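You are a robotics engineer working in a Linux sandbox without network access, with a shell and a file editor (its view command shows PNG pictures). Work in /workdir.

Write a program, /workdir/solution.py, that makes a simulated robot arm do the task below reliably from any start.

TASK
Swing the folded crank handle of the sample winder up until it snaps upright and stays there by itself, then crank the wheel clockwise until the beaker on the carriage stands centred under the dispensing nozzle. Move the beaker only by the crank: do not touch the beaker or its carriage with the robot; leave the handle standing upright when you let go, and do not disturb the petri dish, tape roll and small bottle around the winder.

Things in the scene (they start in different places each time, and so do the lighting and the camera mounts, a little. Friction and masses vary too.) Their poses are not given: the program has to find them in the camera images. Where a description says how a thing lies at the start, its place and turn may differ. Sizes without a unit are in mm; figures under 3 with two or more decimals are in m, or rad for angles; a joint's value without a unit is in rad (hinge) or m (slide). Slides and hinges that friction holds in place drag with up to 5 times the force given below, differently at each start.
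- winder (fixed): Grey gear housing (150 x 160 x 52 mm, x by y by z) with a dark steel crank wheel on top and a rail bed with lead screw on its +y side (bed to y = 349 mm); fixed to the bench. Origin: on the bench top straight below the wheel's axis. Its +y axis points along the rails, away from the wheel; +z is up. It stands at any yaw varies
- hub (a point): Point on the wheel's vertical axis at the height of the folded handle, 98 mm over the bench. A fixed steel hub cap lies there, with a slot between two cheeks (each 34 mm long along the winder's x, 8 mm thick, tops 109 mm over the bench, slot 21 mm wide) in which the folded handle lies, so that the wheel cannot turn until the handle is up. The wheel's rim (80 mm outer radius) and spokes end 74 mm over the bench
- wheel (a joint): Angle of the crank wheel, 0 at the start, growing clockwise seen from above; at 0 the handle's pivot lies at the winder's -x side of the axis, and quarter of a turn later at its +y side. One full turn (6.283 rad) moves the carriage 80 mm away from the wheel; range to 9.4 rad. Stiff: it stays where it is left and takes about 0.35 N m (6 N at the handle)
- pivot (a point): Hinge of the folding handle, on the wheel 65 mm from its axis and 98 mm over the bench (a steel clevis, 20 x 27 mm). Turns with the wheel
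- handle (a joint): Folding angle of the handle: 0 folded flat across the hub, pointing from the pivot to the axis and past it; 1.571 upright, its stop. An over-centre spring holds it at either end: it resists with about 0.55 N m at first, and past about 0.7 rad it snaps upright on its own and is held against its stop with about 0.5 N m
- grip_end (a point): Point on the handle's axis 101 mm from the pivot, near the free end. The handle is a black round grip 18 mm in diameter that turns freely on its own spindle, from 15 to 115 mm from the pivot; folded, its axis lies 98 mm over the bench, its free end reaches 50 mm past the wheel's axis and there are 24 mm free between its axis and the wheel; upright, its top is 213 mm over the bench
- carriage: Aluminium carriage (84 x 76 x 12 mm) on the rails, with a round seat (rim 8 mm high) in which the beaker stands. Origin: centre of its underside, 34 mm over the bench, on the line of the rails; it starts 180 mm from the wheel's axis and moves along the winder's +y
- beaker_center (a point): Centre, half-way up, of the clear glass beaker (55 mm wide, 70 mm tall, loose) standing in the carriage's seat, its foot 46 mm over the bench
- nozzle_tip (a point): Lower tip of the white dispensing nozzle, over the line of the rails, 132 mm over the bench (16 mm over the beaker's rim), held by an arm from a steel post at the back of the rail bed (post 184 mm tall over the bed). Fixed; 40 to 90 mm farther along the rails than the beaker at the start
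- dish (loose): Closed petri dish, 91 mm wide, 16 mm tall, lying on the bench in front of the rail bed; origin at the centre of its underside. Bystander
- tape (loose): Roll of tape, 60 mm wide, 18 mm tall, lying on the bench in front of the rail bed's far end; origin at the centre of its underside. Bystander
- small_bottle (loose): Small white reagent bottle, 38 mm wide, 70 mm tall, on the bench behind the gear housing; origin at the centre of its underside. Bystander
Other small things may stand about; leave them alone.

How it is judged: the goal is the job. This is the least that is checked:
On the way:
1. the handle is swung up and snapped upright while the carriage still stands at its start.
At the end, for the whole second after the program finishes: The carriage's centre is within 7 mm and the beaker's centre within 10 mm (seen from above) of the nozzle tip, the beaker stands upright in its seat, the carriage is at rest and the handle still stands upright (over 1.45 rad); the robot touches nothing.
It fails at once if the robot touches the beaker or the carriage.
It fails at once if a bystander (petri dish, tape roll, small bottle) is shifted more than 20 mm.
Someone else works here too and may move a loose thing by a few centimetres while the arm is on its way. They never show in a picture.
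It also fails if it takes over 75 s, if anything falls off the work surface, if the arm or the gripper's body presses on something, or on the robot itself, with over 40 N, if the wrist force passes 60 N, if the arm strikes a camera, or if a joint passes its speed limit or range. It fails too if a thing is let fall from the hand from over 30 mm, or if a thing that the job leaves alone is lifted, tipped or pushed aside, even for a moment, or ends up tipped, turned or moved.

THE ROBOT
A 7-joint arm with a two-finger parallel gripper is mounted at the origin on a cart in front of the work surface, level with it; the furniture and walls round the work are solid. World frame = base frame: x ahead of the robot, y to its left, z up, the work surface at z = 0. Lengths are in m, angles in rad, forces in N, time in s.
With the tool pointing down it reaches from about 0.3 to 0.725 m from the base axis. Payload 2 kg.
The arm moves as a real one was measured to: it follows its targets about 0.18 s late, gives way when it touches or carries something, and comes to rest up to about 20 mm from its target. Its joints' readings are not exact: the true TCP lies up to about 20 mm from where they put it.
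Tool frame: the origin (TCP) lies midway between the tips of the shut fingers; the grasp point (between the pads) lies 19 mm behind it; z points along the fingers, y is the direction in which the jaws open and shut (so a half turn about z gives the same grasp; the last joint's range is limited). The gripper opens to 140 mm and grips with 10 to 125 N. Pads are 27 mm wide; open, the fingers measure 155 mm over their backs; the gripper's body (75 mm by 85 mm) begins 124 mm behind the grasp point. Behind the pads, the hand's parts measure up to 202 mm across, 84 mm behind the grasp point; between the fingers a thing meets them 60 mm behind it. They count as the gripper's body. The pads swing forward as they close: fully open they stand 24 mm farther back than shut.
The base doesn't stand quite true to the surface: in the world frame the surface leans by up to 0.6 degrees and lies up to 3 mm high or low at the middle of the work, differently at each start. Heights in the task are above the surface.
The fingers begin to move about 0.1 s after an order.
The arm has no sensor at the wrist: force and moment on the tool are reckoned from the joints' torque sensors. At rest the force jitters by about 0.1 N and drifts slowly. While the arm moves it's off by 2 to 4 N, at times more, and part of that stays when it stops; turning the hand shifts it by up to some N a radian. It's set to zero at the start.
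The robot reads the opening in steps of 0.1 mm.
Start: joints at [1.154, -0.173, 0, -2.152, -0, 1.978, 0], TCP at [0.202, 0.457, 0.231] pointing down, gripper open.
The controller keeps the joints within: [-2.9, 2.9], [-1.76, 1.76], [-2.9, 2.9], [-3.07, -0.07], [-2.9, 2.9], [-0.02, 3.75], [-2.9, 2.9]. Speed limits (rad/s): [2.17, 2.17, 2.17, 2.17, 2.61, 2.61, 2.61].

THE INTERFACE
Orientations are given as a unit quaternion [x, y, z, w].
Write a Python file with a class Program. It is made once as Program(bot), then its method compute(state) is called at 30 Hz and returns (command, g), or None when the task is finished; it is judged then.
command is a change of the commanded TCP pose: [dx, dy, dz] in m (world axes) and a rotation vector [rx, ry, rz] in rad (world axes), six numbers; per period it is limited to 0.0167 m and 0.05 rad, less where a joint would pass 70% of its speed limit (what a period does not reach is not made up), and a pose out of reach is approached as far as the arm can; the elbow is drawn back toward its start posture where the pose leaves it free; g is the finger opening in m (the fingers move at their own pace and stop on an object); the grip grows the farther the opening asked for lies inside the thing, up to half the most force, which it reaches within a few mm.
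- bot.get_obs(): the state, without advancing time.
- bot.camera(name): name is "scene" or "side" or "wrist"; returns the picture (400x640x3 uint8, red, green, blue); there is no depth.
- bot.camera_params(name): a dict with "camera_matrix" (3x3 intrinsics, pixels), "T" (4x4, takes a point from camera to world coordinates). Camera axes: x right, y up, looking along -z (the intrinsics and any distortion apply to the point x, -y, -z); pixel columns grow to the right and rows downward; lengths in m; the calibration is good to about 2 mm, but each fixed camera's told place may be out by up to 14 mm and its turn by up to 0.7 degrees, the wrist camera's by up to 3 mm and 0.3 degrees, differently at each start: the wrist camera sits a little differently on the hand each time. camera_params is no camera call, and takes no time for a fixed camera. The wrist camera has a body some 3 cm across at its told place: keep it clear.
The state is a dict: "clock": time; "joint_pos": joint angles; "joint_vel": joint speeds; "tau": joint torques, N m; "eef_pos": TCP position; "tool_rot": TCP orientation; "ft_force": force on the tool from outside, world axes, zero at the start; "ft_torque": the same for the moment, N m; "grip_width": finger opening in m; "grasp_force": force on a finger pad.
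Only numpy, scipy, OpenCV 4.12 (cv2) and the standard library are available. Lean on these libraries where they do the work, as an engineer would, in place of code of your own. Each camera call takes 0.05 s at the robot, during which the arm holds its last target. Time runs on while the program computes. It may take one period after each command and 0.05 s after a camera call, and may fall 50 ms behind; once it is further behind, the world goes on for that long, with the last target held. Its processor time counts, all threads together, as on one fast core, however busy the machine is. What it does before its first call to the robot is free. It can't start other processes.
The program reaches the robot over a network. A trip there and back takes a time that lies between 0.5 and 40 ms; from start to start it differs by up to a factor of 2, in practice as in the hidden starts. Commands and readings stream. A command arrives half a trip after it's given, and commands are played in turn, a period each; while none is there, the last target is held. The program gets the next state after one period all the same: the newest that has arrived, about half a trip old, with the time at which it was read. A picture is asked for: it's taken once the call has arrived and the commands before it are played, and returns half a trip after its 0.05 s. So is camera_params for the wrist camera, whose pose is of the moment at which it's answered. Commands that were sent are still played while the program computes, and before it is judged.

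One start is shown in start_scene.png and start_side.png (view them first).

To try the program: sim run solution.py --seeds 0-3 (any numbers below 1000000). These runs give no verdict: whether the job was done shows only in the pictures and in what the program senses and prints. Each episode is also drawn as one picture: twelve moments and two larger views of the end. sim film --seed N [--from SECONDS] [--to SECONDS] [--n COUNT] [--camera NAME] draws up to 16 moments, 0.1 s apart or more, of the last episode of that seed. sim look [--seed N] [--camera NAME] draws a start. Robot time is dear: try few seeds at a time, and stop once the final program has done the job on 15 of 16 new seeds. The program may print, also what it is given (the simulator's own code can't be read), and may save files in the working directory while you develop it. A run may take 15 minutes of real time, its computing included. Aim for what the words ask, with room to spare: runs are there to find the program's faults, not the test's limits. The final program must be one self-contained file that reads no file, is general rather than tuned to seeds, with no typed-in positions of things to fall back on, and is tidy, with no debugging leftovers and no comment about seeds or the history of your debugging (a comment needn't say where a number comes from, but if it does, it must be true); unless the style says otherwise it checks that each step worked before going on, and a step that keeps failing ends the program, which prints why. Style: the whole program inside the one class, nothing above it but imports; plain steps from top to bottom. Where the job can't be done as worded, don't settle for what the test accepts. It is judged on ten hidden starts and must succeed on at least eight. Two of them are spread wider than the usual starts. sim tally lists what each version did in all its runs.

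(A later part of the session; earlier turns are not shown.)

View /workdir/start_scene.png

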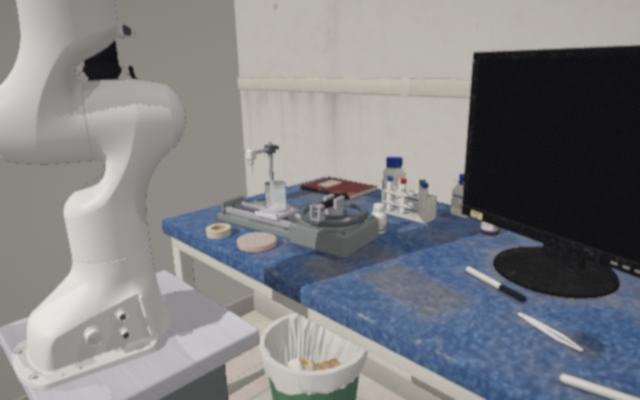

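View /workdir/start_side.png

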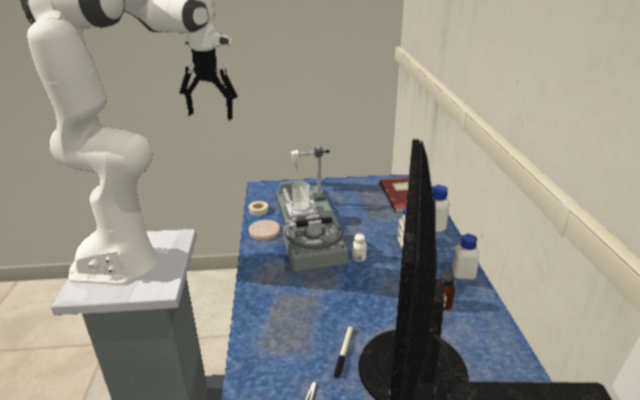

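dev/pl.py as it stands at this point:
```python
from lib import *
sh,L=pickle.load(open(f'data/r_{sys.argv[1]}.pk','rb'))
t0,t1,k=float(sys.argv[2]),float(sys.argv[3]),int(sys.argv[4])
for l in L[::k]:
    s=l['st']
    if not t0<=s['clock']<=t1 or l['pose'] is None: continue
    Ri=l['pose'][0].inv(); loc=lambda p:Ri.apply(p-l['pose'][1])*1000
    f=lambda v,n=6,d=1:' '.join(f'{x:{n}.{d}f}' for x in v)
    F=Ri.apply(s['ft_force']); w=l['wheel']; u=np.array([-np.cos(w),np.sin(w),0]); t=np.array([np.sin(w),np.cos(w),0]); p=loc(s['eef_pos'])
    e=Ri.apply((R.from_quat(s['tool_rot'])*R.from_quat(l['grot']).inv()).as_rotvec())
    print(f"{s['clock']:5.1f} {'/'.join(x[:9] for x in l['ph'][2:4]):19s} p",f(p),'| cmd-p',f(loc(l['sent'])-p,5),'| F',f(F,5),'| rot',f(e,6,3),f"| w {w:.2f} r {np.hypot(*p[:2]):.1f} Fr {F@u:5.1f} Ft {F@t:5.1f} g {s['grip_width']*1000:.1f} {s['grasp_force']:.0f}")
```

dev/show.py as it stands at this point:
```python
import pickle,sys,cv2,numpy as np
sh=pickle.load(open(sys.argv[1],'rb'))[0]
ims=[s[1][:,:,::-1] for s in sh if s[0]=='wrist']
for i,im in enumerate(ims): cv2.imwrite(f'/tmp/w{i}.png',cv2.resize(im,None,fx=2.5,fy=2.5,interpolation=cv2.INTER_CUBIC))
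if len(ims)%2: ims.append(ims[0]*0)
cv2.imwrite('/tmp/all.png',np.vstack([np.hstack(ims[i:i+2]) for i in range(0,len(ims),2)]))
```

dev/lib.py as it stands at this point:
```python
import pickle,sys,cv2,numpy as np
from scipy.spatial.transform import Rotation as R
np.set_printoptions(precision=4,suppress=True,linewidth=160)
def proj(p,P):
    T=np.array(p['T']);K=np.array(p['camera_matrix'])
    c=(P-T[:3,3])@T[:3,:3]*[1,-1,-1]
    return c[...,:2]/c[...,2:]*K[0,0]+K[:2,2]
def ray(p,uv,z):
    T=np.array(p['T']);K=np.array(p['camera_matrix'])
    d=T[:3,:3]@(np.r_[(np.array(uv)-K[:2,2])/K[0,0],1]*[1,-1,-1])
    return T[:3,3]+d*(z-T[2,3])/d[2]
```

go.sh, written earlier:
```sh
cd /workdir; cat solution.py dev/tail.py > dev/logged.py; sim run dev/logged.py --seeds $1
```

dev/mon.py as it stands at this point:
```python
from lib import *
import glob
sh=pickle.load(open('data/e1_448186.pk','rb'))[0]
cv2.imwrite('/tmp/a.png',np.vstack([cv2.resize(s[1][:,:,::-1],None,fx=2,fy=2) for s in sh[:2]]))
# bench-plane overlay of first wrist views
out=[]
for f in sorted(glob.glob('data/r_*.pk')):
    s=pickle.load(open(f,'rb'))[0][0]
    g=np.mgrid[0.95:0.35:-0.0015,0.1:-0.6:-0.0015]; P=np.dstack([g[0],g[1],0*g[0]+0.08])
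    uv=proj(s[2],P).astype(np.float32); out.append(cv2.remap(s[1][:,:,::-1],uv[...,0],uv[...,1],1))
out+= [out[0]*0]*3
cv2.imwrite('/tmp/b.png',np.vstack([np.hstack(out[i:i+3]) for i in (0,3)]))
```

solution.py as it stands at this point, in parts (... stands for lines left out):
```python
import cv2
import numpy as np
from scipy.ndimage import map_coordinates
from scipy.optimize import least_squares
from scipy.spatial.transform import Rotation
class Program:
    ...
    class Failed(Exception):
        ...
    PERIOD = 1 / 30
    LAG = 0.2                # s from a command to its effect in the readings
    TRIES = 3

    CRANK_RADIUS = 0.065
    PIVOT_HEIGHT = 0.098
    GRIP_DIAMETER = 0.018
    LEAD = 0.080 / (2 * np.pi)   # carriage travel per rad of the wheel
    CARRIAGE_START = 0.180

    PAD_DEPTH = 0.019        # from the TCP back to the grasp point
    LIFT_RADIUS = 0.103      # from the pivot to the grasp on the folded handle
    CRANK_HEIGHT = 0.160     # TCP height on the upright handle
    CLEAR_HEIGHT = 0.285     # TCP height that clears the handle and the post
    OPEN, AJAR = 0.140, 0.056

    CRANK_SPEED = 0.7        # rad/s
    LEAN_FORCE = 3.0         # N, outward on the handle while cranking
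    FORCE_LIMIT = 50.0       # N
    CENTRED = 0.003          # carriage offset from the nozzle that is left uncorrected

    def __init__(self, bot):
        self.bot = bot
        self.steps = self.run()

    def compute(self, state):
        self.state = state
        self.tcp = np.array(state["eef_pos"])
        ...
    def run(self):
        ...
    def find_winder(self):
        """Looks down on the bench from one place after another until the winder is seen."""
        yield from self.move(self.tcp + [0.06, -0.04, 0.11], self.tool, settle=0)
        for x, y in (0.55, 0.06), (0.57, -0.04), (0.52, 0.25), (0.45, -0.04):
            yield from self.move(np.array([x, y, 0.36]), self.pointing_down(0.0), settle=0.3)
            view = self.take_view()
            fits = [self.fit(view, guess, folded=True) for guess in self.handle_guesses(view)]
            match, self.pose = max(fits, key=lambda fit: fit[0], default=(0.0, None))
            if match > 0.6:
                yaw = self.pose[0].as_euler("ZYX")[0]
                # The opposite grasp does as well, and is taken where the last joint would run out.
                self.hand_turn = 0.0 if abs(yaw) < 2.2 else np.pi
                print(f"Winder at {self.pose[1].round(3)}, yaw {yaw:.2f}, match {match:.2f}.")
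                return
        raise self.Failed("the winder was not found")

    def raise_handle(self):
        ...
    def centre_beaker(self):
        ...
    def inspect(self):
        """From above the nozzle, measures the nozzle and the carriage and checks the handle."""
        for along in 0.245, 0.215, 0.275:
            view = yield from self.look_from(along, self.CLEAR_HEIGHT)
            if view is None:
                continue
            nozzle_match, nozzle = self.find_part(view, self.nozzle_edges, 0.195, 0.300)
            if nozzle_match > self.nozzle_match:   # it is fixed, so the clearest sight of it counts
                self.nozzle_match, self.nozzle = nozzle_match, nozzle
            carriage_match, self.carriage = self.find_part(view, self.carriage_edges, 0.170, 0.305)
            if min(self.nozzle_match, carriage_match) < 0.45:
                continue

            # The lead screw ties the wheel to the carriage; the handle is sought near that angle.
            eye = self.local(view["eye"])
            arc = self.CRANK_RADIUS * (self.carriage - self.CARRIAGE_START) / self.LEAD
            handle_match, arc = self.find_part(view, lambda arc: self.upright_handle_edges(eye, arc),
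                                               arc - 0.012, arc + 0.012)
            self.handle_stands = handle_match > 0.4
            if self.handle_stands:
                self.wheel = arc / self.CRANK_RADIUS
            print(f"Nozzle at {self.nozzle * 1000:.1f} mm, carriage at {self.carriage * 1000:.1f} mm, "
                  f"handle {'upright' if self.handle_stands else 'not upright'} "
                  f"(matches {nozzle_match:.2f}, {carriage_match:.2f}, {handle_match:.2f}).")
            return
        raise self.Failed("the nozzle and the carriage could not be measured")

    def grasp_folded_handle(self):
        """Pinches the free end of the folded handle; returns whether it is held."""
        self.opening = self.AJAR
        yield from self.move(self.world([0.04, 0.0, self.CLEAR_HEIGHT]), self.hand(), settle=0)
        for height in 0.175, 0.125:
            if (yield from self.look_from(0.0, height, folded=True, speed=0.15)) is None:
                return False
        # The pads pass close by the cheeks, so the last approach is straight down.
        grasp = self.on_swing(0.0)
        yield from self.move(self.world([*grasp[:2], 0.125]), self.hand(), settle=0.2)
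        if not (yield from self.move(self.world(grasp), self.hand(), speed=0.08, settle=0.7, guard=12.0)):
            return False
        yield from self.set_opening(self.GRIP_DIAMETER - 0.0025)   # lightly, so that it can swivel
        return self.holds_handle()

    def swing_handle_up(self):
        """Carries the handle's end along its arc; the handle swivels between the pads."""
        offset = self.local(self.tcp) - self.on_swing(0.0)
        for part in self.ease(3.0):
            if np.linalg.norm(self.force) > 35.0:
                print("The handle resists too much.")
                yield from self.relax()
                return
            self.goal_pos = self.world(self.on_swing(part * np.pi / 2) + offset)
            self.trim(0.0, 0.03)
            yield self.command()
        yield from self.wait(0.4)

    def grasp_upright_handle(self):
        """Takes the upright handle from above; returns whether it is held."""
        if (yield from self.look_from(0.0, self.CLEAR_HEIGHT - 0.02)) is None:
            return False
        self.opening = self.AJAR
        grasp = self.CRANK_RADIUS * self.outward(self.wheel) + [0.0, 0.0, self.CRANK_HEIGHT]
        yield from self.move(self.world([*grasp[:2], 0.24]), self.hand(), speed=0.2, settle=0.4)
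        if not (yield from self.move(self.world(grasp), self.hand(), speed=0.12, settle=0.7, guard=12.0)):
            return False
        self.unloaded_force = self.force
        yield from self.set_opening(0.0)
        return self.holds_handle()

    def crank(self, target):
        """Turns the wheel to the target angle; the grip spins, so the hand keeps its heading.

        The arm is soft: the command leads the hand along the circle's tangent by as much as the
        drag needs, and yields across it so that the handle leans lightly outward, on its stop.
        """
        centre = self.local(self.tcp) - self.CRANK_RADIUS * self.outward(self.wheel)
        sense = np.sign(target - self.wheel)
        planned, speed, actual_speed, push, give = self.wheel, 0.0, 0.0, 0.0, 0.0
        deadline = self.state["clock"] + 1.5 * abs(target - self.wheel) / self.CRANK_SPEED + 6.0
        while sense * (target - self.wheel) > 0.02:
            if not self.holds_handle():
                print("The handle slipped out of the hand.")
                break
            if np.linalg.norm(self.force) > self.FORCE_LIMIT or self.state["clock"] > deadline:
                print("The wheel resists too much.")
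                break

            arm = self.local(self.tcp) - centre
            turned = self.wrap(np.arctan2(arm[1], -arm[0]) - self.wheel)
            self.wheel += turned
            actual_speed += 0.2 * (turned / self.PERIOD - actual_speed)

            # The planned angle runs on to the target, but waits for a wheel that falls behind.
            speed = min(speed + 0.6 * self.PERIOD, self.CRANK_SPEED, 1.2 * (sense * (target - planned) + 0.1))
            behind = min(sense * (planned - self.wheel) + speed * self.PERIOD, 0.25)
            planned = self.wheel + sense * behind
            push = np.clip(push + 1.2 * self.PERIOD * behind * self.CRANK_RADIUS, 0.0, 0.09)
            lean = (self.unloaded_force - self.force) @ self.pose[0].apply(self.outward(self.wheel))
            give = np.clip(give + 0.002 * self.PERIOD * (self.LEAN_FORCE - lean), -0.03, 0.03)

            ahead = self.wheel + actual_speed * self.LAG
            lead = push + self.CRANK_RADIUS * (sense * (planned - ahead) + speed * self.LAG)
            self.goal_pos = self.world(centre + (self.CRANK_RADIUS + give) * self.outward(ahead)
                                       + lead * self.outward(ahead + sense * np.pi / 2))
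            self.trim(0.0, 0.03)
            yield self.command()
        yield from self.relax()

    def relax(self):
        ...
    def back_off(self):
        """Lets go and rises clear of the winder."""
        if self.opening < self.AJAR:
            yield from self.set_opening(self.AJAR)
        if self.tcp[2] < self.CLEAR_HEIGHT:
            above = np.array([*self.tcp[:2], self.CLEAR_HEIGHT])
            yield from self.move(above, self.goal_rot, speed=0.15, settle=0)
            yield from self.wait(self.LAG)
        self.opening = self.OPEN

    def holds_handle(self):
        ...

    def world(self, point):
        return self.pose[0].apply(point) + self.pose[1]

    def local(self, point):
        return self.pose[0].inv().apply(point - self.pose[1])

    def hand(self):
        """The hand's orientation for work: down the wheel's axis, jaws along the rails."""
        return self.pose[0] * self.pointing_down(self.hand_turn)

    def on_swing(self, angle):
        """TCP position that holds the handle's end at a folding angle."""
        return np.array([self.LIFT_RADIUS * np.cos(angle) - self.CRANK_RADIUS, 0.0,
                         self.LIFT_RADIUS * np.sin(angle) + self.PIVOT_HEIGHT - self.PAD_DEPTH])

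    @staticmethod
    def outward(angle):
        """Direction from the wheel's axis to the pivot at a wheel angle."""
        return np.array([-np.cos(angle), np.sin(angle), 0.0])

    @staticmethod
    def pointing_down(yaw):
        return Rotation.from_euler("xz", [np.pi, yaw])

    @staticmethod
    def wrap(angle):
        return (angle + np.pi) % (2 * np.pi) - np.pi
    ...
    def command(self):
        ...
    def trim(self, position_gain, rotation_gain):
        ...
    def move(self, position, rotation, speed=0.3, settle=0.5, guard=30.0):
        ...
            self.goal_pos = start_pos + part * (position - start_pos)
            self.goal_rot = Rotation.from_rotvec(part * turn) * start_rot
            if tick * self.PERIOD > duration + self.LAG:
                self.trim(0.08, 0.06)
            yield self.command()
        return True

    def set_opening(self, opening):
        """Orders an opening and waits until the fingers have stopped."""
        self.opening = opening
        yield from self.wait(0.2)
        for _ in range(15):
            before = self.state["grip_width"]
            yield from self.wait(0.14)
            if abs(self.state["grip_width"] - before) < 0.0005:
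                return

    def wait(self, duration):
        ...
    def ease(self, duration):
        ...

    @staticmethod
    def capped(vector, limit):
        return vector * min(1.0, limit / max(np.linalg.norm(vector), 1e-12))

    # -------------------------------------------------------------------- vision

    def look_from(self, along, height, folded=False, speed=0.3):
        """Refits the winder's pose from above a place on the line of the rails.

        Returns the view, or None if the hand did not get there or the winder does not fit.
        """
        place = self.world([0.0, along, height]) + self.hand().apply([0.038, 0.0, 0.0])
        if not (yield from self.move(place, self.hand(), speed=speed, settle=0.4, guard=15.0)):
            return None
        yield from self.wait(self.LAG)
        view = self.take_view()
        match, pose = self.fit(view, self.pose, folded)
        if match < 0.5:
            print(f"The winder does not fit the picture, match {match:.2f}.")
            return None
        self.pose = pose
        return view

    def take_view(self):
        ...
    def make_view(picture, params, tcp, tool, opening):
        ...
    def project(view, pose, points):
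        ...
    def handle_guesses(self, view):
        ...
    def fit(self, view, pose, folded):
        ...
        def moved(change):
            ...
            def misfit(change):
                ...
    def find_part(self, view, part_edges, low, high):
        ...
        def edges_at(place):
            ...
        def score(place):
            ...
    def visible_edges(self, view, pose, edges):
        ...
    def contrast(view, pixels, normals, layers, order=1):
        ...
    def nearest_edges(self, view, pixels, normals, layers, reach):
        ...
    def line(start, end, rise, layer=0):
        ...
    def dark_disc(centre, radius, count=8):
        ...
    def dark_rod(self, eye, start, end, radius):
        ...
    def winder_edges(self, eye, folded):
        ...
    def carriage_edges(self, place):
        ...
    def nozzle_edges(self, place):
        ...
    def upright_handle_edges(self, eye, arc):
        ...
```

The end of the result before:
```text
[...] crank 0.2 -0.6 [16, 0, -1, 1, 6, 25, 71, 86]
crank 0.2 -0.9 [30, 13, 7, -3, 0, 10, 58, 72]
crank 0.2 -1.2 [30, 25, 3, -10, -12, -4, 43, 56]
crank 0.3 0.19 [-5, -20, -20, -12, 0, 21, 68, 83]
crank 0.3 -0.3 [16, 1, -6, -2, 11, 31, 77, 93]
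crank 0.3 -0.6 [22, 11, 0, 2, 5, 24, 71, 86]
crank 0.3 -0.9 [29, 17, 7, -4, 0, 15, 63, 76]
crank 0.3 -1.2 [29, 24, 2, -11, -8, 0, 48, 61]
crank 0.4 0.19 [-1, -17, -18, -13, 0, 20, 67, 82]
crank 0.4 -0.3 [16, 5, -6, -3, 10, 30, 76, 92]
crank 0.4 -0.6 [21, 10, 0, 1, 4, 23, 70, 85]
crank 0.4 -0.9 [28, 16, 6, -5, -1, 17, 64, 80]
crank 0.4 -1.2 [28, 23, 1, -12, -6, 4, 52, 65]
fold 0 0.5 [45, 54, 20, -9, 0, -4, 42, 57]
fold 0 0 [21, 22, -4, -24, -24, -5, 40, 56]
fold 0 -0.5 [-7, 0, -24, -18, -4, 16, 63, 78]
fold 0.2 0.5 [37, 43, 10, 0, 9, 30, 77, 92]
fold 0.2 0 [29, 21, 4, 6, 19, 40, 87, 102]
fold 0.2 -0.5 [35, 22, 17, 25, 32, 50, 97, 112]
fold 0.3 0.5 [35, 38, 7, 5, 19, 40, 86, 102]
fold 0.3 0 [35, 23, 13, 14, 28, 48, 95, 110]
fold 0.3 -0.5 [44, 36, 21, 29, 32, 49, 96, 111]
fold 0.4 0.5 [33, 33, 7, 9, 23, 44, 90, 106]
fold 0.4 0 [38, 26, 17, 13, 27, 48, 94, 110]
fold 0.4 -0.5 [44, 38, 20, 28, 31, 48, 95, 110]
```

```bash
cd /workdir; python3 - <<'E'
s=open('solution.py').read()
def rep(x,y):
    global s
    assert s.count(x)==1,x; s=s.replace(x,y)
def span(x,y,new):
    global s
    a=s.index(x); b=s.index(y,a); s=s[:a]+new+s[b:]
span("    PAD_DEPTH =","    CRANK_SPEED",'''    PAD_DEPTH = 0.019        # from the TCP back to the grasp point
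    LIFT_RADIUS = 0.106      # from the pivot to the grasp point on the folded handle
    CRANK_HEIGHT = 0.181     # of the grasp point on the upright handle
    CLEAR_HEIGHT = 0.285     # TCP height that clears the handle and the post
    OPEN, AJAR = 0.140, 0.056

    # Far out, the hand leans back toward the robot. That adds reach, and keeps the wrist away
    # from the monitor at the back right, toward which the cranking hand turns its thin side.
    MAX_TILT = 0.3           # rad
    CRANK_HEADING = -0.7     # rad, in the world frame

''')
span("                yaw = self.pose[0].as_euler","                print(f\"Winder at",'''                yaw = self.pose[0].as_euler("ZYX")[0]
                # The jaws open along the rails. Of the two headings that do so, the opposite one
                # is taken where the last joint would run out.
                self.heading = yaw if abs(yaw) < 2.2 else self.wrap(yaw + np.pi)
                self.tilt = np.interp(np.linalg.norm(self.pose[1]), [0.46, 0.57], [0.0, self.MAX_TILT])
''')
rep('''            view = yield from self.look_from(along, self.CLEAR_HEIGHT)
''','''            hand = self.hand(self.heading, 0.0)
            place = self.world([0.0, along, self.CLEAR_HEIGHT]) + hand.apply([0.038, 0.0, 0.0])
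            yield from self.move(place, hand, settle=0)
            self.opening = self.OPEN
            view = yield from self.look_from(place, hand)
''')
span("    def grasp_folded_handle","    def crank(",'''    def grasp_folded_handle(self):
        """Pinches the free end of the folded handle; returns whether it is held."""
        def pose_at(rise):
            hand = self.hand(self.heading, self.tilt * np.cos(self.heading))
            return self.tcp_for(self.on_swing(0.0) + [0.0, 0.0, rise], hand), hand

        self.opening = self.AJAR
        yield from self.move(*pose_at(0.200), settle=0)
        for rise in 0.095, 0.045:
            if (yield from self.look_from(*pose_at(rise), folded=True)) is None:
                return False
        # The pads pass close by the cheeks, so the hand lines up before it comes down.
        yield from self.move(*pose_at(0.045), settle=0.2)
        if not (yield from self.move(*pose_at(0.001), speed=0.08, settle=0.7, guard=12.0)):
            return False
        yield from self.set_opening(self.GRIP_DIAMETER - 0.0025)   # lightly, so that it can swivel
        return self.holds_handle()

    def swing_handle_up(self):
        """Carries the handle's end along its arc; the handle swivels between the pads."""
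        offset = self.local(self.tcp) - self.on_swing(0.0)
        for part in self.ease(3.0):
            if np.linalg.norm(self.force) > 35.0:
                print("The handle resists too much.")
                yield from self.relax()
                return
            self.goal_pos = self.world(self.on_swing(part * np.pi / 2) + offset)
            self.trim(0.0, 0.03)
            yield self.command()
        yield from self.wait(0.4)

    def grasp_upright_handle(self):
        """Takes the upright handle from above; returns whether it is held."""
        self.opening = self.AJAR
        hand = self.hand(self.CRANK_HEADING, self.tilt)
        yield from self.look_from(self.world([0.0, 0.0, self.CLEAR_HEIGHT - 0.02]), hand)
        grasp = self.tcp_for(self.CRANK_RADIUS * self.outward(self.wheel) + [0.0, 0.0, self.CRANK_HEIGHT], hand)
        yield from self.move(grasp + [0.0, 0.0, 0.08], hand, speed=0.2, settle=0.4)
        if not (yield from self.move(grasp, hand, speed=0.12, settle=0.7, guard=12.0)):
            return False
        self.unloaded_force = self.force
        yield from self.set_opening(0.0)
        return self.holds_handle()

''')
rep("""            yield from self.wait(self.LAG)
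        self.opening = self.OPEN
""","""            yield from self.wait(self.LAG)
""")
span("    def hand(self)","    @staticmethod\n    def outward",'''    def hand(self, heading, tilt):
        """Orientation that points down at a world heading, leaning back about the jaws' axis."""
        _, pitch, roll = self.pose[0].as_euler("ZYX")
        level = self.pose[0] * Rotation.from_euler("z", heading - self.pose[0].as_euler("ZYX")[0])
        return level * Rotation.from_euler("xy", [np.pi, -tilt])

    def tcp_for(self, point, hand):
        """World position of the TCP that puts the grasp point on a point of the winder."""
        return self.world(point) + hand.apply([0.0, 0.0, self.PAD_DEPTH])

    def on_swing(self, angle):
        """The point by which the handle is lifted, at a folding angle."""
        return np.array([self.LIFT_RADIUS * np.cos(angle) - self.CRANK_RADIUS, 0.0,
                         self.LIFT_RADIUS * np.sin(angle) + self.PIVOT_HEIGHT])

'''.replace('        _, pitch, roll = self.pose[0].as_euler("ZYX")\n',''))
span("    @staticmethod\n    def pointing_down","    @staticmethod\n    def wrap","")
rep("self.pointing_down(0.0)",'Rotation.from_euler("x", np.pi)')
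span("    def look_from","        yield from self.wait(self.LAG)\n        view",'''    def look_from(self, position, rotation, folded=False):
        """Goes to a pose and refits the winder's pose from there.

        Returns the view, or None if the hand did not get there or the winder does not fit.
        """
        speed = 0.15 if position[2] < 0.22 else 0.3
        if not (yield from self.move(position, rotation, speed=speed, settle=0.4, guard=15.0)):
            return None
''')
open('solution.py','w').write(s)
E
sh dev/go.sh 8,26,33 
```

```text
seed 8: ran (40.75 s, 0.86 s of it while the program computed)
  peaks (forces smoothed over 0.04 s; joint_speed as a share of its limit): {'wrist_N': 11.65, 'joint_speed': 0.42}
  printed:
    Winder at [ 0.635 -0.123  0.002], yaw 0.19, match 0.92.
     t=7.6 look 0.88 [ 0.6324 -0.1174  0.0038] [-0.012 -0.016  0.195] tcp [ 48.4  -7.2 173.9]
     t=9.1 look 0.77 [ 0.6325 -0.1158  0.0045] [-0.011 -0.015  0.197] tcp [ 46.9  -2.2 123.2]
     t=19.3 look 0.9 [ 0.6338 -0.12    0.008 ] [-0.011 -0.017  0.186] tcp [ 39.  249.4 279.7]
    Nozzle at 245.0 mm, carriage at 180.3 mm, handle upright (matches 0.80, 0.98, 0.88).
     t=21.8 look 0.84 [ 0.6355 -0.1192  0.0038] [-0.005 -0.025  0.197] tcp [  1.4   0.9 269.5]
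     t=39.1 look 0.94 [ 0.6343 -0.1198  0.0067] [-0.008 -0.018  0.189] tcp [ 40.3 244.3 280. ]
    Nozzle at 245.0 mm, carriage at 244.5 mm, handle upright (matches 0.67, 0.93, 0.95).
    Done after 39.1 s.
    log 223560
seed 26: ran (38.58 s, 0.81 s of it while the program computed)
  peaks (forces smoothed over 0.04 s; joint_speed as a share of its limit): {'wrist_N': 11.84, 'joint_speed': 0.37}
  printed:
    Winder at [ 0.584 -0.181  0.007], yaw -0.02, match 0.93.
     t=7.0 look 0.83 [ 0.5844 -0.1761  0.0031] [-0.018 -0.019 -0.008] tcp [ 45.  -6. 181.]
     t=8.5 look 0.78 [ 0.5843 -0.1741  0.0039] [-0.017 -0.018 -0.006] tcp [ 46.9  -2.8 122.3]
     t=18.7 look 0.9 [ 0.5846 -0.1796  0.0078] [-0.019 -0.018 -0.016] tcp [ 39.  251.1 279.5]
    Nozzle at 230.0 mm, carriage at 180.0 mm, handle upright (matches 0.89, 0.92, 0.93).
     t=21.1 look 0.85 [ 0.5857 -0.1792  0.0034] [-0.012 -0.024 -0.006] tcp [  1.6   1.7 269.1]
     t=36.9 look 0.93 [ 0.5851 -0.1789  0.0068] [-0.013 -0.021 -0.014] tcp [ 37.2 243.1 281.8]
    Nozzle at 230.0 mm, carriage at 231.3 mm, handle upright (matches 0.83, 0.90, 0.88).
    Done after 36.9 s.
    log 227274
seed 33: ran (40.2 s, 0.78 s of it while the program computed)
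  peaks (forces smoothed over 0.04 s; joint_speed as a share of its limit): {'wrist_N': 12.58, 'joint_speed': 0.38}
  printed:
    Winder at [ 0.623 -0.144  0.006], yaw 0.07, match 0.90.
     t=6.8 look 0.85 [ 0.6242 -0.1382  0.001 ] [-0.017 -0.015  0.079] tcp [ 44.6  -7.  181.7]
     t=8.4 look 0.77 [ 0.6242 -0.1362  0.0014] [-0.015 -0.011  0.08 ] tcp [ 46.6  -2.4 122.8]
     t=18.7 look 0.83 [ 0.6233 -0.1423  0.0074] [-0.018 -0.01   0.068] tcp [ 39.8 250.5 278. ]
    Nozzle at 246.8 mm, carriage at 180.0 mm, handle upright (matches 0.85, 0.97, 0.88).
     t=21.1 look 0.83 [ 0.6271 -0.1383  0.0019] [-0.012 -0.02   0.079] tcp [ -0.3  -2.1 270.2]
     t=38.6 look 0.89 [ 0.6238 -0.1413  0.0069] [-0.015 -0.014  0.071] tcp [ 43.2 247.3 277.6]
    Nozzle at 246.8 mm, carriage at 246.5 mm, handle upright (matches 0.76, 0.94, 1.00).
    Done after 38.6 s.
    log 229460
seed 8 drawn, picture: /workdir/pics/film_15_8.png
seed 26 drawn, picture: /workdir/pics/film_15_26.png
seed 33 drawn, picture: /workdir/pics/film_15_33.png
3 run
```

```bash
cd /workdir; python3 dev/pl.py 229460 9 16 9; python3 dev/pl.py 229460 23 36 9;  sim film --seed 33 --from 28 --to 34 --n 9 --camera side; python3 dev/show.py data/r_229460.pk
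```

View /workdir/pics/film_15_33.png

```text
  9.1 grasp_fol/move      p   47.6    0.5  122.8 | cmd-p   2.3  -0.2   8.1 | F  -1.5  -2.7  -1.1 | rot  0.004 -0.001 -0.001 | w 0.00 r 47.6 Fr   1.5 Ft  -2.7 g 56.0 0
  9.3 grasp_fol/move      p   47.6    0.6  122.8 | cmd-p   2.2  -0.4  -2.3 | F  -1.2  -2.5  -1.5 | rot  0.006 -0.002 -0.001 | w 0.00 r 47.6 Fr   1.2 Ft  -2.5 g 56.0 0
  9.7 grasp_fol/move      p   47.1    0.9  117.7 | cmd-p   2.7  -0.7 -20.0 | F  -0.2  -1.9   0.8 | rot  0.006 -0.003 -0.003 | w 0.00 r 47.1 Fr   0.2 Ft  -1.9 g 56.0 0
  9.9 grasp_fol/move      p   45.8    0.3   93.7 | cmd-p   4.0  -0.1  -6.6 | F  -1.0   1.0   0.5 | rot  0.001  0.000 -0.002 | w 0.00 r 45.8 Fr   1.0 Ft   1.0 g 56.0 0
 10.2 grasp_fol/move      p   45.9   -0.0   83.5 | cmd-p   4.1   0.2   2.7 | F  -0.7   0.9   0.9 | rot  0.001  0.003 -0.002 | w 0.00 r 45.9 Fr   0.7 Ft   0.9 g 56.0 0
 10.6 grasp_fol/move      p   46.7    0.2   84.0 | cmd-p   3.5  -0.0   0.1 | F  -0.2   0.7  -0.2 | rot  0.002  0.000 -0.002 | w 0.00 r 46.7 Fr   0.2 Ft   0.7 g 56.0 0
 10.8 grasp_fol/set_openi p   47.2    0.4   83.2 | cmd-p   2.8  -0.4  -0.9 | F  -0.3   0.6  -0.3 | rot  0.003 -0.001 -0.001 | w 0.00 r 47.2 Fr   0.3 Ft   0.6 g 56.0 0
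 11.2 grasp_fol/set_openi p   47.1    0.5   81.4 | cmd-p   2.9  -0.5   0.9 | F  -1.8   0.7   1.8 | rot  0.003 -0.001  0.001 | w 0.00 r 47.1 Fr   1.8 Ft   0.7 g 16.6 29
 11.4 swing_han           p   47.1    0.5   81.4 | cmd-p   3.3  -0.1   3.6 | F  -2.3   0.6   1.3 | rot  0.004 -0.002  0.003 | w 0.00 r 47.1 Fr   2.3 Ft   0.6 g 16.6 29
 11.8 swing_han           p   47.2    0.5   81.5 | cmd-p   2.6  -0.1  13.5 | F  -2.4   0.6   0.9 | rot  0.004 -0.002  0.003 | w 0.00 r 47.2 Fr   2.4 Ft   0.6 g 16.6 29
 12.1 swing_han           p   47.5    0.4   82.4 | cmd-p  -0.8   0.1  28.8 | F  -3.3   1.4  -5.0 | rot  0.003 -0.003  0.003 | w 0.00 r 47.5 Fr   3.3 Ft   1.4 g 16.6 29
 12.3 swing_han           p   47.4    0.3   87.5 | cmd-p  -8.4   0.2  43.4 | F  -1.9  -0.3 -10.5 | rot  0.001 -0.004  0.007 | w 0.00 r 47.4 Fr   1.9 Ft  -0.3 g 16.6 28
 12.7 swing_han           p   44.5   -0.0  107.5 | cmd-p -18.6   0.5  43.3 | F   0.1   0.1 -10.3 | rot  0.001 -0.008  0.010 | w 0.00 r 44.5 Fr  -0.1 Ft   0.1 g 16.6 28
 12.9 swing_han           p   34.5   -0.5  133.4 | cmd-p -26.5   1.0  34.3 | F   0.8  -0.4  -6.2 | rot  0.000 -0.015  0.010 | w 0.00 r 34.6 Fr  -0.8 Ft  -0.4 g 16.6 28
 13.2 swing_han           p   18.3   -1.0  155.6 | cmd-p -30.4   1.5  24.0 | F   0.1  -1.3  -5.5 | rot -0.001 -0.018  0.006 | w 0.00 r 18.3 Fr  -0.1 Ft  -1.3 g 16.6 28
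 13.6 swing_han           p   -1.2   -1.5  171.5 | cmd-p -30.1   2.0  14.6 | F  -0.5  -1.3  -3.6 | rot -0.002 -0.019  0.000 | w 0.00 r 1.9 Fr   0.5 Ft  -1.3 g 16.6 29
 13.8 swing_han           p  -19.9   -1.8  180.7 | cmd-p -26.4   2.3   7.9 | F   0.9  -2.2  -3.1 | rot -0.002 -0.017 -0.007 | w 0.00 r 20.0 Fr  -0.9 Ft  -2.2 g 16.6 29
 14.2 swing_han           p  -34.1   -2.0  184.7 | cmd-p -20.5   2.5   4.2 | F  -1.1  -1.8   0.3 | rot -0.002 -0.016 -0.013 | w 0.00 r 34.2 Fr   1.1 Ft  -1.8 g 16.6 29
 14.4 swing_han/wait      p  -41.9   -2.0  186.0 | cmd-p -13.6   2.5   2.9 | F  -0.1  -2.1  -0.3 | rot -0.001 -0.013 -0.013 | w 0.00 r 42.0 Fr   0.1 Ft  -2.1 g 16.6 29
 14.8 back_off/set_openi  p  -42.8   -2.0  186.1 | cmd-p -12.7   2.5   2.8 | F   0.7  -1.8   0.4 | rot -0.001 -0.012 -0.013 | w 0.00 r 42.9 Fr  -0.7 Ft  -1.8 g 16.6 29
 15.1 back_off/set_openi  p  -45.1   -0.8  184.6 | cmd-p -10.4   1.3   4.3 | F   0.3  -1.2   1.1 | rot  0.002 -0.005 -0.012 | w 0.00 r 45.1 Fr  -0.3 Ft  -1.2 g 55.9 0
 15.3 back_off/move       p  -45.3   -0.8  184.5 | cmd-p  -8.7   1.0  14.5 | F  -0.1  -1.0   1.4 | rot  0.002 -0.004 -0.012 | w 0.00 r 45.3 Fr   0.1 Ft  -1.0 g 56.0 0
 15.7 back_off/move       p  -47.3    1.0  194.4 | cmd-p  -0.9  -1.9  42.9 | F  -1.0  -1.6  -1.3 | rot  0.004 -0.001 -0.006 | w 0.00 r 47.3 Fr   1.0 Ft  -1.6 g 56.0 0
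 15.9 back_off/move       p  -41.9    2.0  237.4 | cmd-p  -0.4  -4.1  38.1 | F  -0.1   1.1  -0.3 | rot  0.003 -0.006  0.011 | w 0.00 r 42.0 Fr   0.1 Ft   1.1 g 56.0 0
 23.0 grasp_upr/move      p  -64.6   -4.4  215.3 | cmd-p   1.7  -1.6 -29.1 | F  -0.1  -1.6  -0.8 | rot -0.001 -0.005  0.005 | w -0.02 r 64.8 Fr   0.2 Ft  -1.6 g 56.0 0
 23.3 grasp_upr/move      p  -66.3   -4.2  180.9 | cmd-p   3.1  -1.6 -14.0 | F  -0.9  -1.4  -0.2 | rot -0.003 -0.002  0.005 | w -0.02 r 66.5 Fr   1.0 Ft  -1.3 g 56.0 0
 23.6 grasp_upr/move      p  -66.8   -4.0  164.5 | cmd-p   4.4  -2.0   1.9 | F   0.6  -1.1  -0.7 | rot -0.002  0.002  0.005 | w -0.02 r 66.9 Fr  -0.6 Ft  -1.1 g 56.0 0
 23.9 grasp_upr/move      p  -66.1   -4.2  164.8 | cmd-p   7.5  -2.9   0.3 | F  -0.1  -1.5  -0.1 | rot -0.002 -0.000  0.004 | w -0.02 r 66.2 Fr   0.1 Ft  -1.5 g 56.0 0
 24.2 grasp_upr/move      p  -65.3   -4.5  163.9 | cmd-p  10.0  -3.5   0.0 | F  -0.3  -0.9   0.1 | rot -0.002 -0.002  0.003 | w -0.02 r 65.5 Fr   0.3 Ft  -0.9 g 56.0 0
 24.5 grasp_upr/set_openi p  -62.7   -3.7  162.1 | cmd-p   7.3  -4.3   1.8 | F   4.0   3.6  -4.7 | rot -0.001 -0.007  0.004 | w -0.02 r 62.8 Fr  -4.1 Ft   3.5 g 23.3 4
 24.8 crank               p  -60.3   -2.2  162.3 | cmd-p   3.6  -1.0   1.0 | F  -5.3   2.1   4.9 | rot -0.004 -0.011  0.007 | w -0.02 r 60.3 Fr   5.3 Ft   2.2 g 16.1 62
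 25.1 crank               p  -60.2   -1.9  162.3 | cmd-p  -1.5   5.2   1.0 | F  -5.5  -0.6   4.4 | rot -0.003 -0.012  0.004 | w -0.02 r 60.3 Fr   5.5 Ft  -0.5 g 16.1 62
 25.4 crank               p  -60.3   -1.5  162.3 | cmd-p  -6.0  16.7   1.1 | F  -3.9  -4.2   3.2 | rot -0.006 -0.012 -0.001 | w -0.01 r 60.3 Fr   4.0 Ft  -4.2 g 16.1 62
 25.7 crank               p  -60.4    2.7  162.4 | cmd-p  -5.1  31.8   1.0 | F  -1.6  -8.1   1.4 | rot -0.009 -0.014 -0.006 | w 0.05 r 60.5 Fr   1.2 Ft  -8.2 g 16.1 61
 26.0 crank               p  -57.3   22.5  162.5 | cmd-p   9.6  33.3   0.9 | F   0.6  -8.1   2.1 | rot -0.008 -0.015 -0.004 | w 0.36 r 61.6 Fr  -3.4 Ft  -7.3 g 16.1 61
 26.3 crank               p  -48.0   40.7  162.6 | cmd-p  18.5  25.6   0.8 | F  -0.7  -7.8   0.1 | rot -0.009 -0.014 -0.002 | w 0.67 r 62.9 Fr  -4.2 Ft  -6.6 g 16.1 61
 26.6 crank               p  -37.0   52.3  162.4 | cmd-p  23.4  21.8   1.0 | F  -3.9  -5.3   1.1 | rot -0.005 -0.003 -0.005 | w 0.90 r 64.0 Fr  -1.8 Ft  -6.4 g 16.1 62
 26.9 crank               p  -23.4   61.0  162.2 | cmd-p  26.9  16.9   1.2 | F  -4.6  -5.5   0.9 | rot -0.002  0.001 -0.004 | w 1.14 r 65.3 Fr  -3.1 Ft  -6.4 g 16.1 62
 27.2 crank               p   -8.0   66.1  162.0 | cmd-p  28.4  11.4   1.4 | F  -5.5  -4.0  -0.3 | rot -0.001  0.004 -0.002 | w 1.38 r 66.6 Fr  -2.9 Ft  -6.1 g 16.1 63
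 27.5 crank               p    7.5   67.4  161.7 | cmd-p  28.7   6.6   1.7 | F  -6.9  -3.5   0.8 | rot  0.000  0.006 -0.001 | w 1.61 r 67.8 Fr  -3.8 Ft  -6.8 g 16.1 63
 27.8 crank               p   21.9   65.1  161.4 | cmd-p  28.5   2.5   2.0 | F  -6.5  -2.1   2.3 | rot -0.000  0.006 -0.003 | w 1.83 r 68.6 Fr  -3.6 Ft  -5.8 g 16.1 63
 28.1 crank               p   34.9   59.9  161.2 | cmd-p  28.3  -1.1   2.2 | F  -8.7  -0.1   0.6 | rot -0.002  0.005 -0.011 | w 2.03 r 69.3 Fr  -3.9 Ft  -7.7 g 16.1 62
 28.4 crank               p   46.5   52.0  161.0 | cmd-p  27.4  -4.9   2.4 | F  -7.1  -0.4   1.4 | rot -0.005  0.004 -0.020 | w 2.24 r 69.8 Fr  -4.7 Ft  -5.3 g 16.1 62
 28.7 crank               p   55.9   42.3  160.7 | cmd-p  25.5  -8.9   2.7 | F  -7.5   1.0   1.9 | rot -0.003  0.005 -0.017 | w 2.44 r 70.1 Fr  -5.1 Ft  -5.6 g 16.1 62
 29.0 crank               p   62.7   31.6  160.5 | cmd-p  23.4 -13.1   2.9 | F  -8.2   2.4   3.2 | rot -0.001  0.007 -0.011 | w 2.63 r 70.2 Fr  -6.0 Ft  -6.1 g 16.1 63
 29.3 crank               p   67.0   21.0  160.3 | cmd-p  20.8 -18.2   3.0 | F  -8.6   4.1   3.1 | rot  0.001  0.007 -0.005 | w 2.81 r 70.2 Fr  -6.7 Ft  -6.7 g 16.1 63
 29.6 crank               p   69.2    9.7  160.2 | cmd-p  16.9 -23.6   3.2 | F  -7.0   5.7   2.1 | rot  0.005  0.008 -0.000 | w 2.98 r 69.9 Fr  -6.0 Ft  -6.8 g 16.1 63
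 29.9 crank               p   69.4   -2.5  160.0 | cmd-p  11.8 -28.1   3.4 | F  -3.9   5.2  -0.1 | rot  0.008  0.010  0.002 | w 3.17 r 69.5 Fr  -4.0 Ft  -5.1 g 16.1 63
 30.2 crank               p   67.4  -16.0  160.0 | cmd-p   5.5 -30.3   3.4 | F  -3.1   5.5  -0.7 | rot  0.010  0.010  0.003 | w 3.38 r 69.2 Fr  -4.3 Ft  -4.7 g 16.1 63
 30.5 crank               p   63.0  -29.1  159.8 | cmd-p  -3.5 -28.9   3.6 | F  -7.0   9.5   4.9 | rot  0.012  0.013  0.002 | w 3.59 r 69.4 Fr -10.4 Ft  -5.5 g 16.1 64
 30.8 crank               p   57.3  -38.1  159.8 | cmd-p -13.1 -28.6   3.6 | F  -2.9   7.9   1.8 | rot  0.010  0.006  0.004 | w 3.76 r 68.8 Fr  -6.9 Ft  -4.7 g 16.1 63
 31.1 crank               p   48.3  -47.9  159.9 | cmd-p -21.9 -23.8   3.5 | F  -1.0   8.2   3.1 | rot  0.005 -0.005  0.008 | w 3.97 r 68.1 Fr  -6.7 Ft  -4.8 g 16.1 62
 31.4 crank               p   36.6  -56.3  160.1 | cmd-p -28.1 -15.8   3.3 | F   3.8   6.9   1.0 | rot  0.002 -0.014  0.007 | w 4.19 r 67.1 Fr  -4.1 Ft  -6.8 g 16.1 62
 31.7 crank               p   22.7  -62.1  160.2 | cmd-p -30.4  -7.8   3.1 | F   4.3   2.2  -1.0 | rot  0.001 -0.018  0.003 | w 4.43 r 66.1 Fr  -0.9 Ft  -4.8 g 16.1 62
 32.0 crank               p    7.9  -64.6  160.5 | cmd-p -30.6  -0.5   2.9 | F   6.4  -0.7  -0.3 | rot -0.001 -0.017  0.000 | w 4.66 r 65.1 Fr   1.0 Ft  -6.3 g 16.1 62
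 32.3 crank               p   -6.6  -63.8  160.7 | cmd-p -25.9   4.7   2.7 | F   5.6  -1.6  -2.6 | rot -0.003 -0.014  0.001 | w 4.89 r 64.2 Fr   0.6 Ft  -5.8 g 16.1 61
 32.6 crank               p  -17.2  -61.1  160.9 | cmd-p -20.6   5.3   2.5 | F   5.5  -2.0  -1.8 | rot -0.004 -0.010  0.004 | w 5.06 r 63.5 Fr  -0.0 Ft  -5.9 g 16.1 62
 32.9 crank               p  -22.6  -59.0  161.0 | cmd-p -18.8   4.4   2.4 | F   5.5  -2.6  -1.5 | rot -0.003 -0.008  0.005 | w 5.15 r 63.2 Fr  -0.0 Ft  -6.0 g 16.1 62
 33.2 crank               p  -25.7  -57.6  161.1 | cmd-p -18.3   3.5   2.3 | F   5.0  -2.7  -1.7 | rot -0.002 -0.007  0.005 | w 5.20 r 63.1 Fr   0.0 Ft  -5.7 g 16.1 62
 33.5 crank/relax         p  -26.7  -57.0  161.2 | cmd-p   2.7  -1.7   1.2 | F   4.0  -2.1  -3.2 | rot -0.001 -0.007  0.005 | w 5.20 r 62.9 Fr  -0.1 Ft  -4.5 g 16.1 62
 33.8 crank/relax         p  -26.1  -57.2  161.2 | cmd-p   5.2  -2.3   1.0 | F  -1.5  -0.3   0.1 | rot -0.001 -0.007  0.005 | w 5.20 r 62.9 Fr   0.9 Ft   1.2 g 16.1 62
 34.1 crank/relax         p  -26.0  -57.2  161.2 | cmd-p   5.7  -2.4   1.0 | F  -2.1   0.3   0.6 | rot -0.001 -0.002  0.005 | w 5.20 r 62.8 Fr   0.7 Ft   2.0 g 16.1 62
 34.4 back_off/set_openi  p  -24.8  -56.9  160.3 | cmd-p   4.5  -2.7   1.9 | F  -0.2  -1.0   0.3 | rot -0.001  0.000  0.006 | w 5.20 r 62.1 Fr   1.0 Ft  -0.3 g 49.0 0
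 34.7 back_off/move       p  -22.6  -56.8  159.5 | cmd-p   2.5  -2.8   6.7 | F  -1.5  -0.8   0.0 | rot -0.001  0.000  0.007 | w 5.20 r 61.2 Fr   1.4 Ft   1.0 g 56.0 0
 35.0 back_off/move       p  -19.6  -58.3  164.7 | cmd-p   0.9  -1.6  32.1 | F  -1.4  -0.4  -1.4 | rot -0.003 -0.003  0.006 | w 5.20 r 61.5 Fr   1.0 Ft   1.1 g 56.0 0
 35.3 back_off/move       p  -14.1  -62.7  194.2 | cmd-p  -2.6   2.4  45.9 | F   1.4  -1.6  -0.4 | rot -0.012  0.002 -0.003 | w 5.20 r 64.3 Fr   0.8 Ft  -2.0 g 56.0 0
 35.6 back_off/move       p  -12.5  -64.3  241.2 | cmd-p  -2.6   3.7  34.1 | F  -0.1  -0.4  -0.6 | rot -0.017 -0.002 -0.017 | w 5.20 r 65.5 Fr   0.3 Ft  -0.1 g 56.0 0
 35.9 back_off/wait       p  -11.2  -64.7  274.1 | cmd-p  -3.4   4.1   9.8 | F  -0.2  -1.8  -0.5 | rot -0.018 -0.005 -0.019 | w 5.20 r 65.7 Fr   1.6 Ft  -0.7 g 56.0 0
picture: /workdir/pics/part_2_33.png
```

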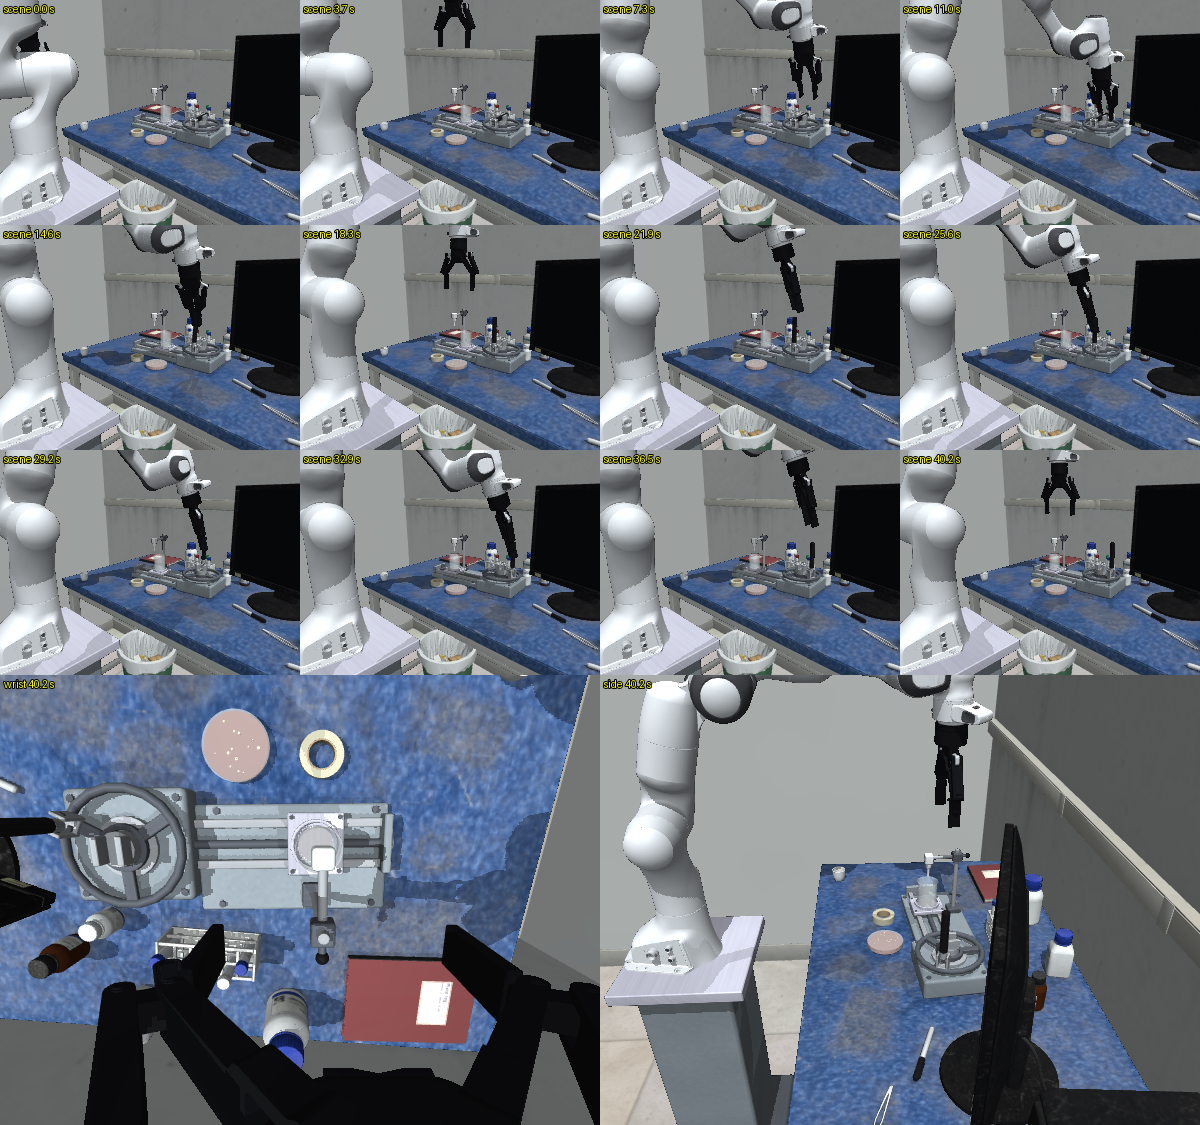

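```bash
cd /workdir; python3 - <<'E'
s=open('solution.py').read()
def rep(x,y,n=1):
    global s
    assert s.count(x)==n,(x,s.count(x)); s=s.replace(x,y)
def span(x,y,new):
    global s
    a=s.index(x); b=s.index(y,a); s=s[:a]+new+s[b:]
span("    def move(","    def set_opening",'''    def move(self, position, rotation, speed=0.3, within=None, guard=30.0):
        """Moves in a straight line, then homes in if a distance to get within is given.

        Halts and returns False if the force on the hand changes by more than the guard.
        """
        start_pos, start_rot, start_force = self.goal_pos, self.goal_rot, self.force
        turn = (rotation * start_rot.inv()).as_rotvec()
        duration = 1.5 * max(np.linalg.norm(position - start_pos) / speed, np.linalg.norm(turn), 0.1)
        homing = np.ones(int(2.0 / self.PERIOD) if within else 0)
        for tick, part in enumerate(np.append(self.ease(duration), homing)):
            if np.linalg.norm(self.force - start_force) > guard:
                print("The hand met resistance.")
                self.goal_pos = self.tcp
                return False
            self.goal_pos = start_pos + part * (position - start_pos)
            self.goal_rot = Rotation.from_rotvec(part * turn) * start_rot
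            homed_for = tick * self.PERIOD - duration - self.LAG
            if homed_for > 0.4 and np.linalg.norm(position - self.tcp) < within:
                break
            if homed_for > 0.0:
                self.trim(0.08, 0.06)
            yield self.command()
        return True

''')
s=s.replace(", settle=0)",")")
rep("settle=0.3)","within=0.01)")
rep("settle=0.2)","within=0.002)")
rep("speed=0.08, settle=0.7","speed=0.08, within=0.002")
rep("speed=0.2, settle=0.4","speed=0.2, within=0.003")
rep("speed=0.12, settle=0.7","speed=0.12, within=0.002")
rep("speed=speed, settle=0.4","speed=speed, within=0.006")
rep('''            hand = self.hand(self.heading, 0.0)
            place = self.world([0.0, along, self.CLEAR_HEIGHT]) + hand.apply([0.038, 0.0, 0.0])
''','''            place = self.world([0.0, along, self.CLEAR_HEIGHT])
            place += self.hand(self.heading, 0.0).apply([0.038, 0.0, 0.0])   # the camera sits behind
            hand = self.hand(self.heading, np.interp(np.linalg.norm(place[:2]), [0.64, 0.72], [0.0, self.MAX_TILT]))
''')
assert 'settle' not in s
open('solution.py','w').write(s)
E
cat > dev/sur.py <<'E'
from lib import *
import glob
sys.path.insert(0,'/workdir')
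from solution import Program
for f in sorted(glob.glob('data/r_*.pk')):
    L=pickle.load(open(f,'rb'))[1]; F=[]
    for l in L:
        if l['ph'][-1:]==['crank']: w=l['wheel']; F.append(l['pose'][0].inv().apply(l['st']['ft_force'])@[np.sin(w),np.cos(w),0])
    print(f,round(np.median(F),1))
for K in (350,450,700):
 for drag in (6,15,30):
  for target in (7.07,0.3):
    P=Program(None); P.pose=(R.identity(),np.zeros(3)); P.wheel=0.; th=0.; om=0.; r=.065
    p=np.array([-.065,0,.16]); cmd=p.copy(); P.tcp=p; P.tool=R.identity(); P.force=np.zeros(3); P.unloaded_force=P.force
    P.sent_pos=P.goal_pos=p.copy(); P.sent_rot=P.goal_rot=P.tool; P.trim_pos=np.zeros(3);P.trim_rot=np.zeros(3);P.opening=0
    P.state=dict(clock=0,grip_width=.017,grasp_force=60); q=[cmd.copy()]*2; Fr=[];oms=[];Fm=0
    for c,_ in P.crank(target):
        cmd=cmd+c[:3]; q.append(cmd); tgt=q.pop(0)
        for k in range(33):
            u=P.outward(th); t=P.outward(th+np.pi/2); p=.065*u+[0,0,.16]
            f=K*(tgt-p)-K*.13*om*.065*t; ft=f@t; fr=drag+3
            if om==0 and abs(ft)<fr: pass
            else:
                n=om+.001*(ft-fr*np.sign(om or ft))/3/.065; om=0. if n*om<0 else n
            th+=om*.001
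        P.tcp=p; P.force=-(f@u)*u-np.clip(ft,-drag,drag)*t; P.state['clock']+=1/30; Fr.append(f@u); oms.append(om); Fm=max(Fm,np.linalg.norm(P.force))
    print(K,drag,target,'t %.1f err %.3f radial %.1f..%.1f maxspeed %.2f F %.0f end %.1f'%(P.state['clock'],th-target,min(Fr),max(Fr),max(oms),Fm,np.linalg.norm(P.force)))
E
python3 dev/sur.py
```

```text
data/r_192076.pk -4.4
data/r_203950.pk -5.9
data/r_213774.pk -4.7
data/r_223560.pk -6.3
data/r_227274.pk -5.9
data/r_229460.pk -5.9
data/r_232635.pk -5.3
data/r_s4.pk -4.7
350 6 7.07 t 12.4 err -0.003 radial 0.0..3.4 maxspeed 1.01 F 7 end 0.0
350 6 0.3 t 3.0 err -0.000 radial 0.0..2.2 maxspeed 0.43 F 6 end 0.0
350 15 7.07 t 13.6 err -0.005 radial 0.0..3.7 maxspeed 1.01 F 15 end 0.1
350 15 0.3 t 4.3 err -0.002 radial 0.0..2.8 maxspeed 0.42 F 15 end 0.1
350 30 7.07 t 16.3 err -0.012 radial 0.0..4.2 maxspeed 1.00 F 30 end 0.5
350 30 0.3 t 6.5 err -0.005 radial 0.0..3.4 maxspeed 0.42 F 30 end 0.4
450 6 7.07 t 12.2 err -0.006 radial 0.0..3.3 maxspeed 1.06 F 7 end 0.0
450 6 0.3 t 2.8 err -0.002 radial 0.0..2.4 maxspeed 0.41 F 6 end 0.0
450 15 7.07 t 13.0 err -0.004 radial 0.0..3.6 maxspeed 0.99 F 15 end 0.1
450 15 0.3 t 3.7 err -0.000 radial 0.0..2.8 maxspeed 0.41 F 15 end 0.1
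450 30 7.07 t 14.7 err -0.006 radial 0.0..4.2 maxspeed 0.99 F 30 end 0.3
450 30 0.3 t 5.4 err -0.001 radial 0.0..3.4 maxspeed 0.41 F 30 end 0.3
700 6 7.07 t 12.2 err -0.003 radial 0.0..3.3 maxspeed 0.92 F 7 end 0.0
700 6 0.3 t 2.6 err -0.001 radial 0.0..2.8 maxspeed 0.38 F 7 end 0.0
700 15 7.07 t 12.3 err -0.006 radial 0.0..3.6 maxspeed 0.97 F 15 end 0.1
700 15 0.3 t 3.0 err -0.003 radial 0.0..2.9 maxspeed 0.39 F 15 end 0.1
700 30 7.07 t 13.3 err -0.005 radial 0.0..4.0 maxspeed 0.96 F 30 end 0.2
700 30 0.3 t 4.1 err -0.001 radial 0.0..3.4 maxspeed 0.39 F 30 end 0.2
```

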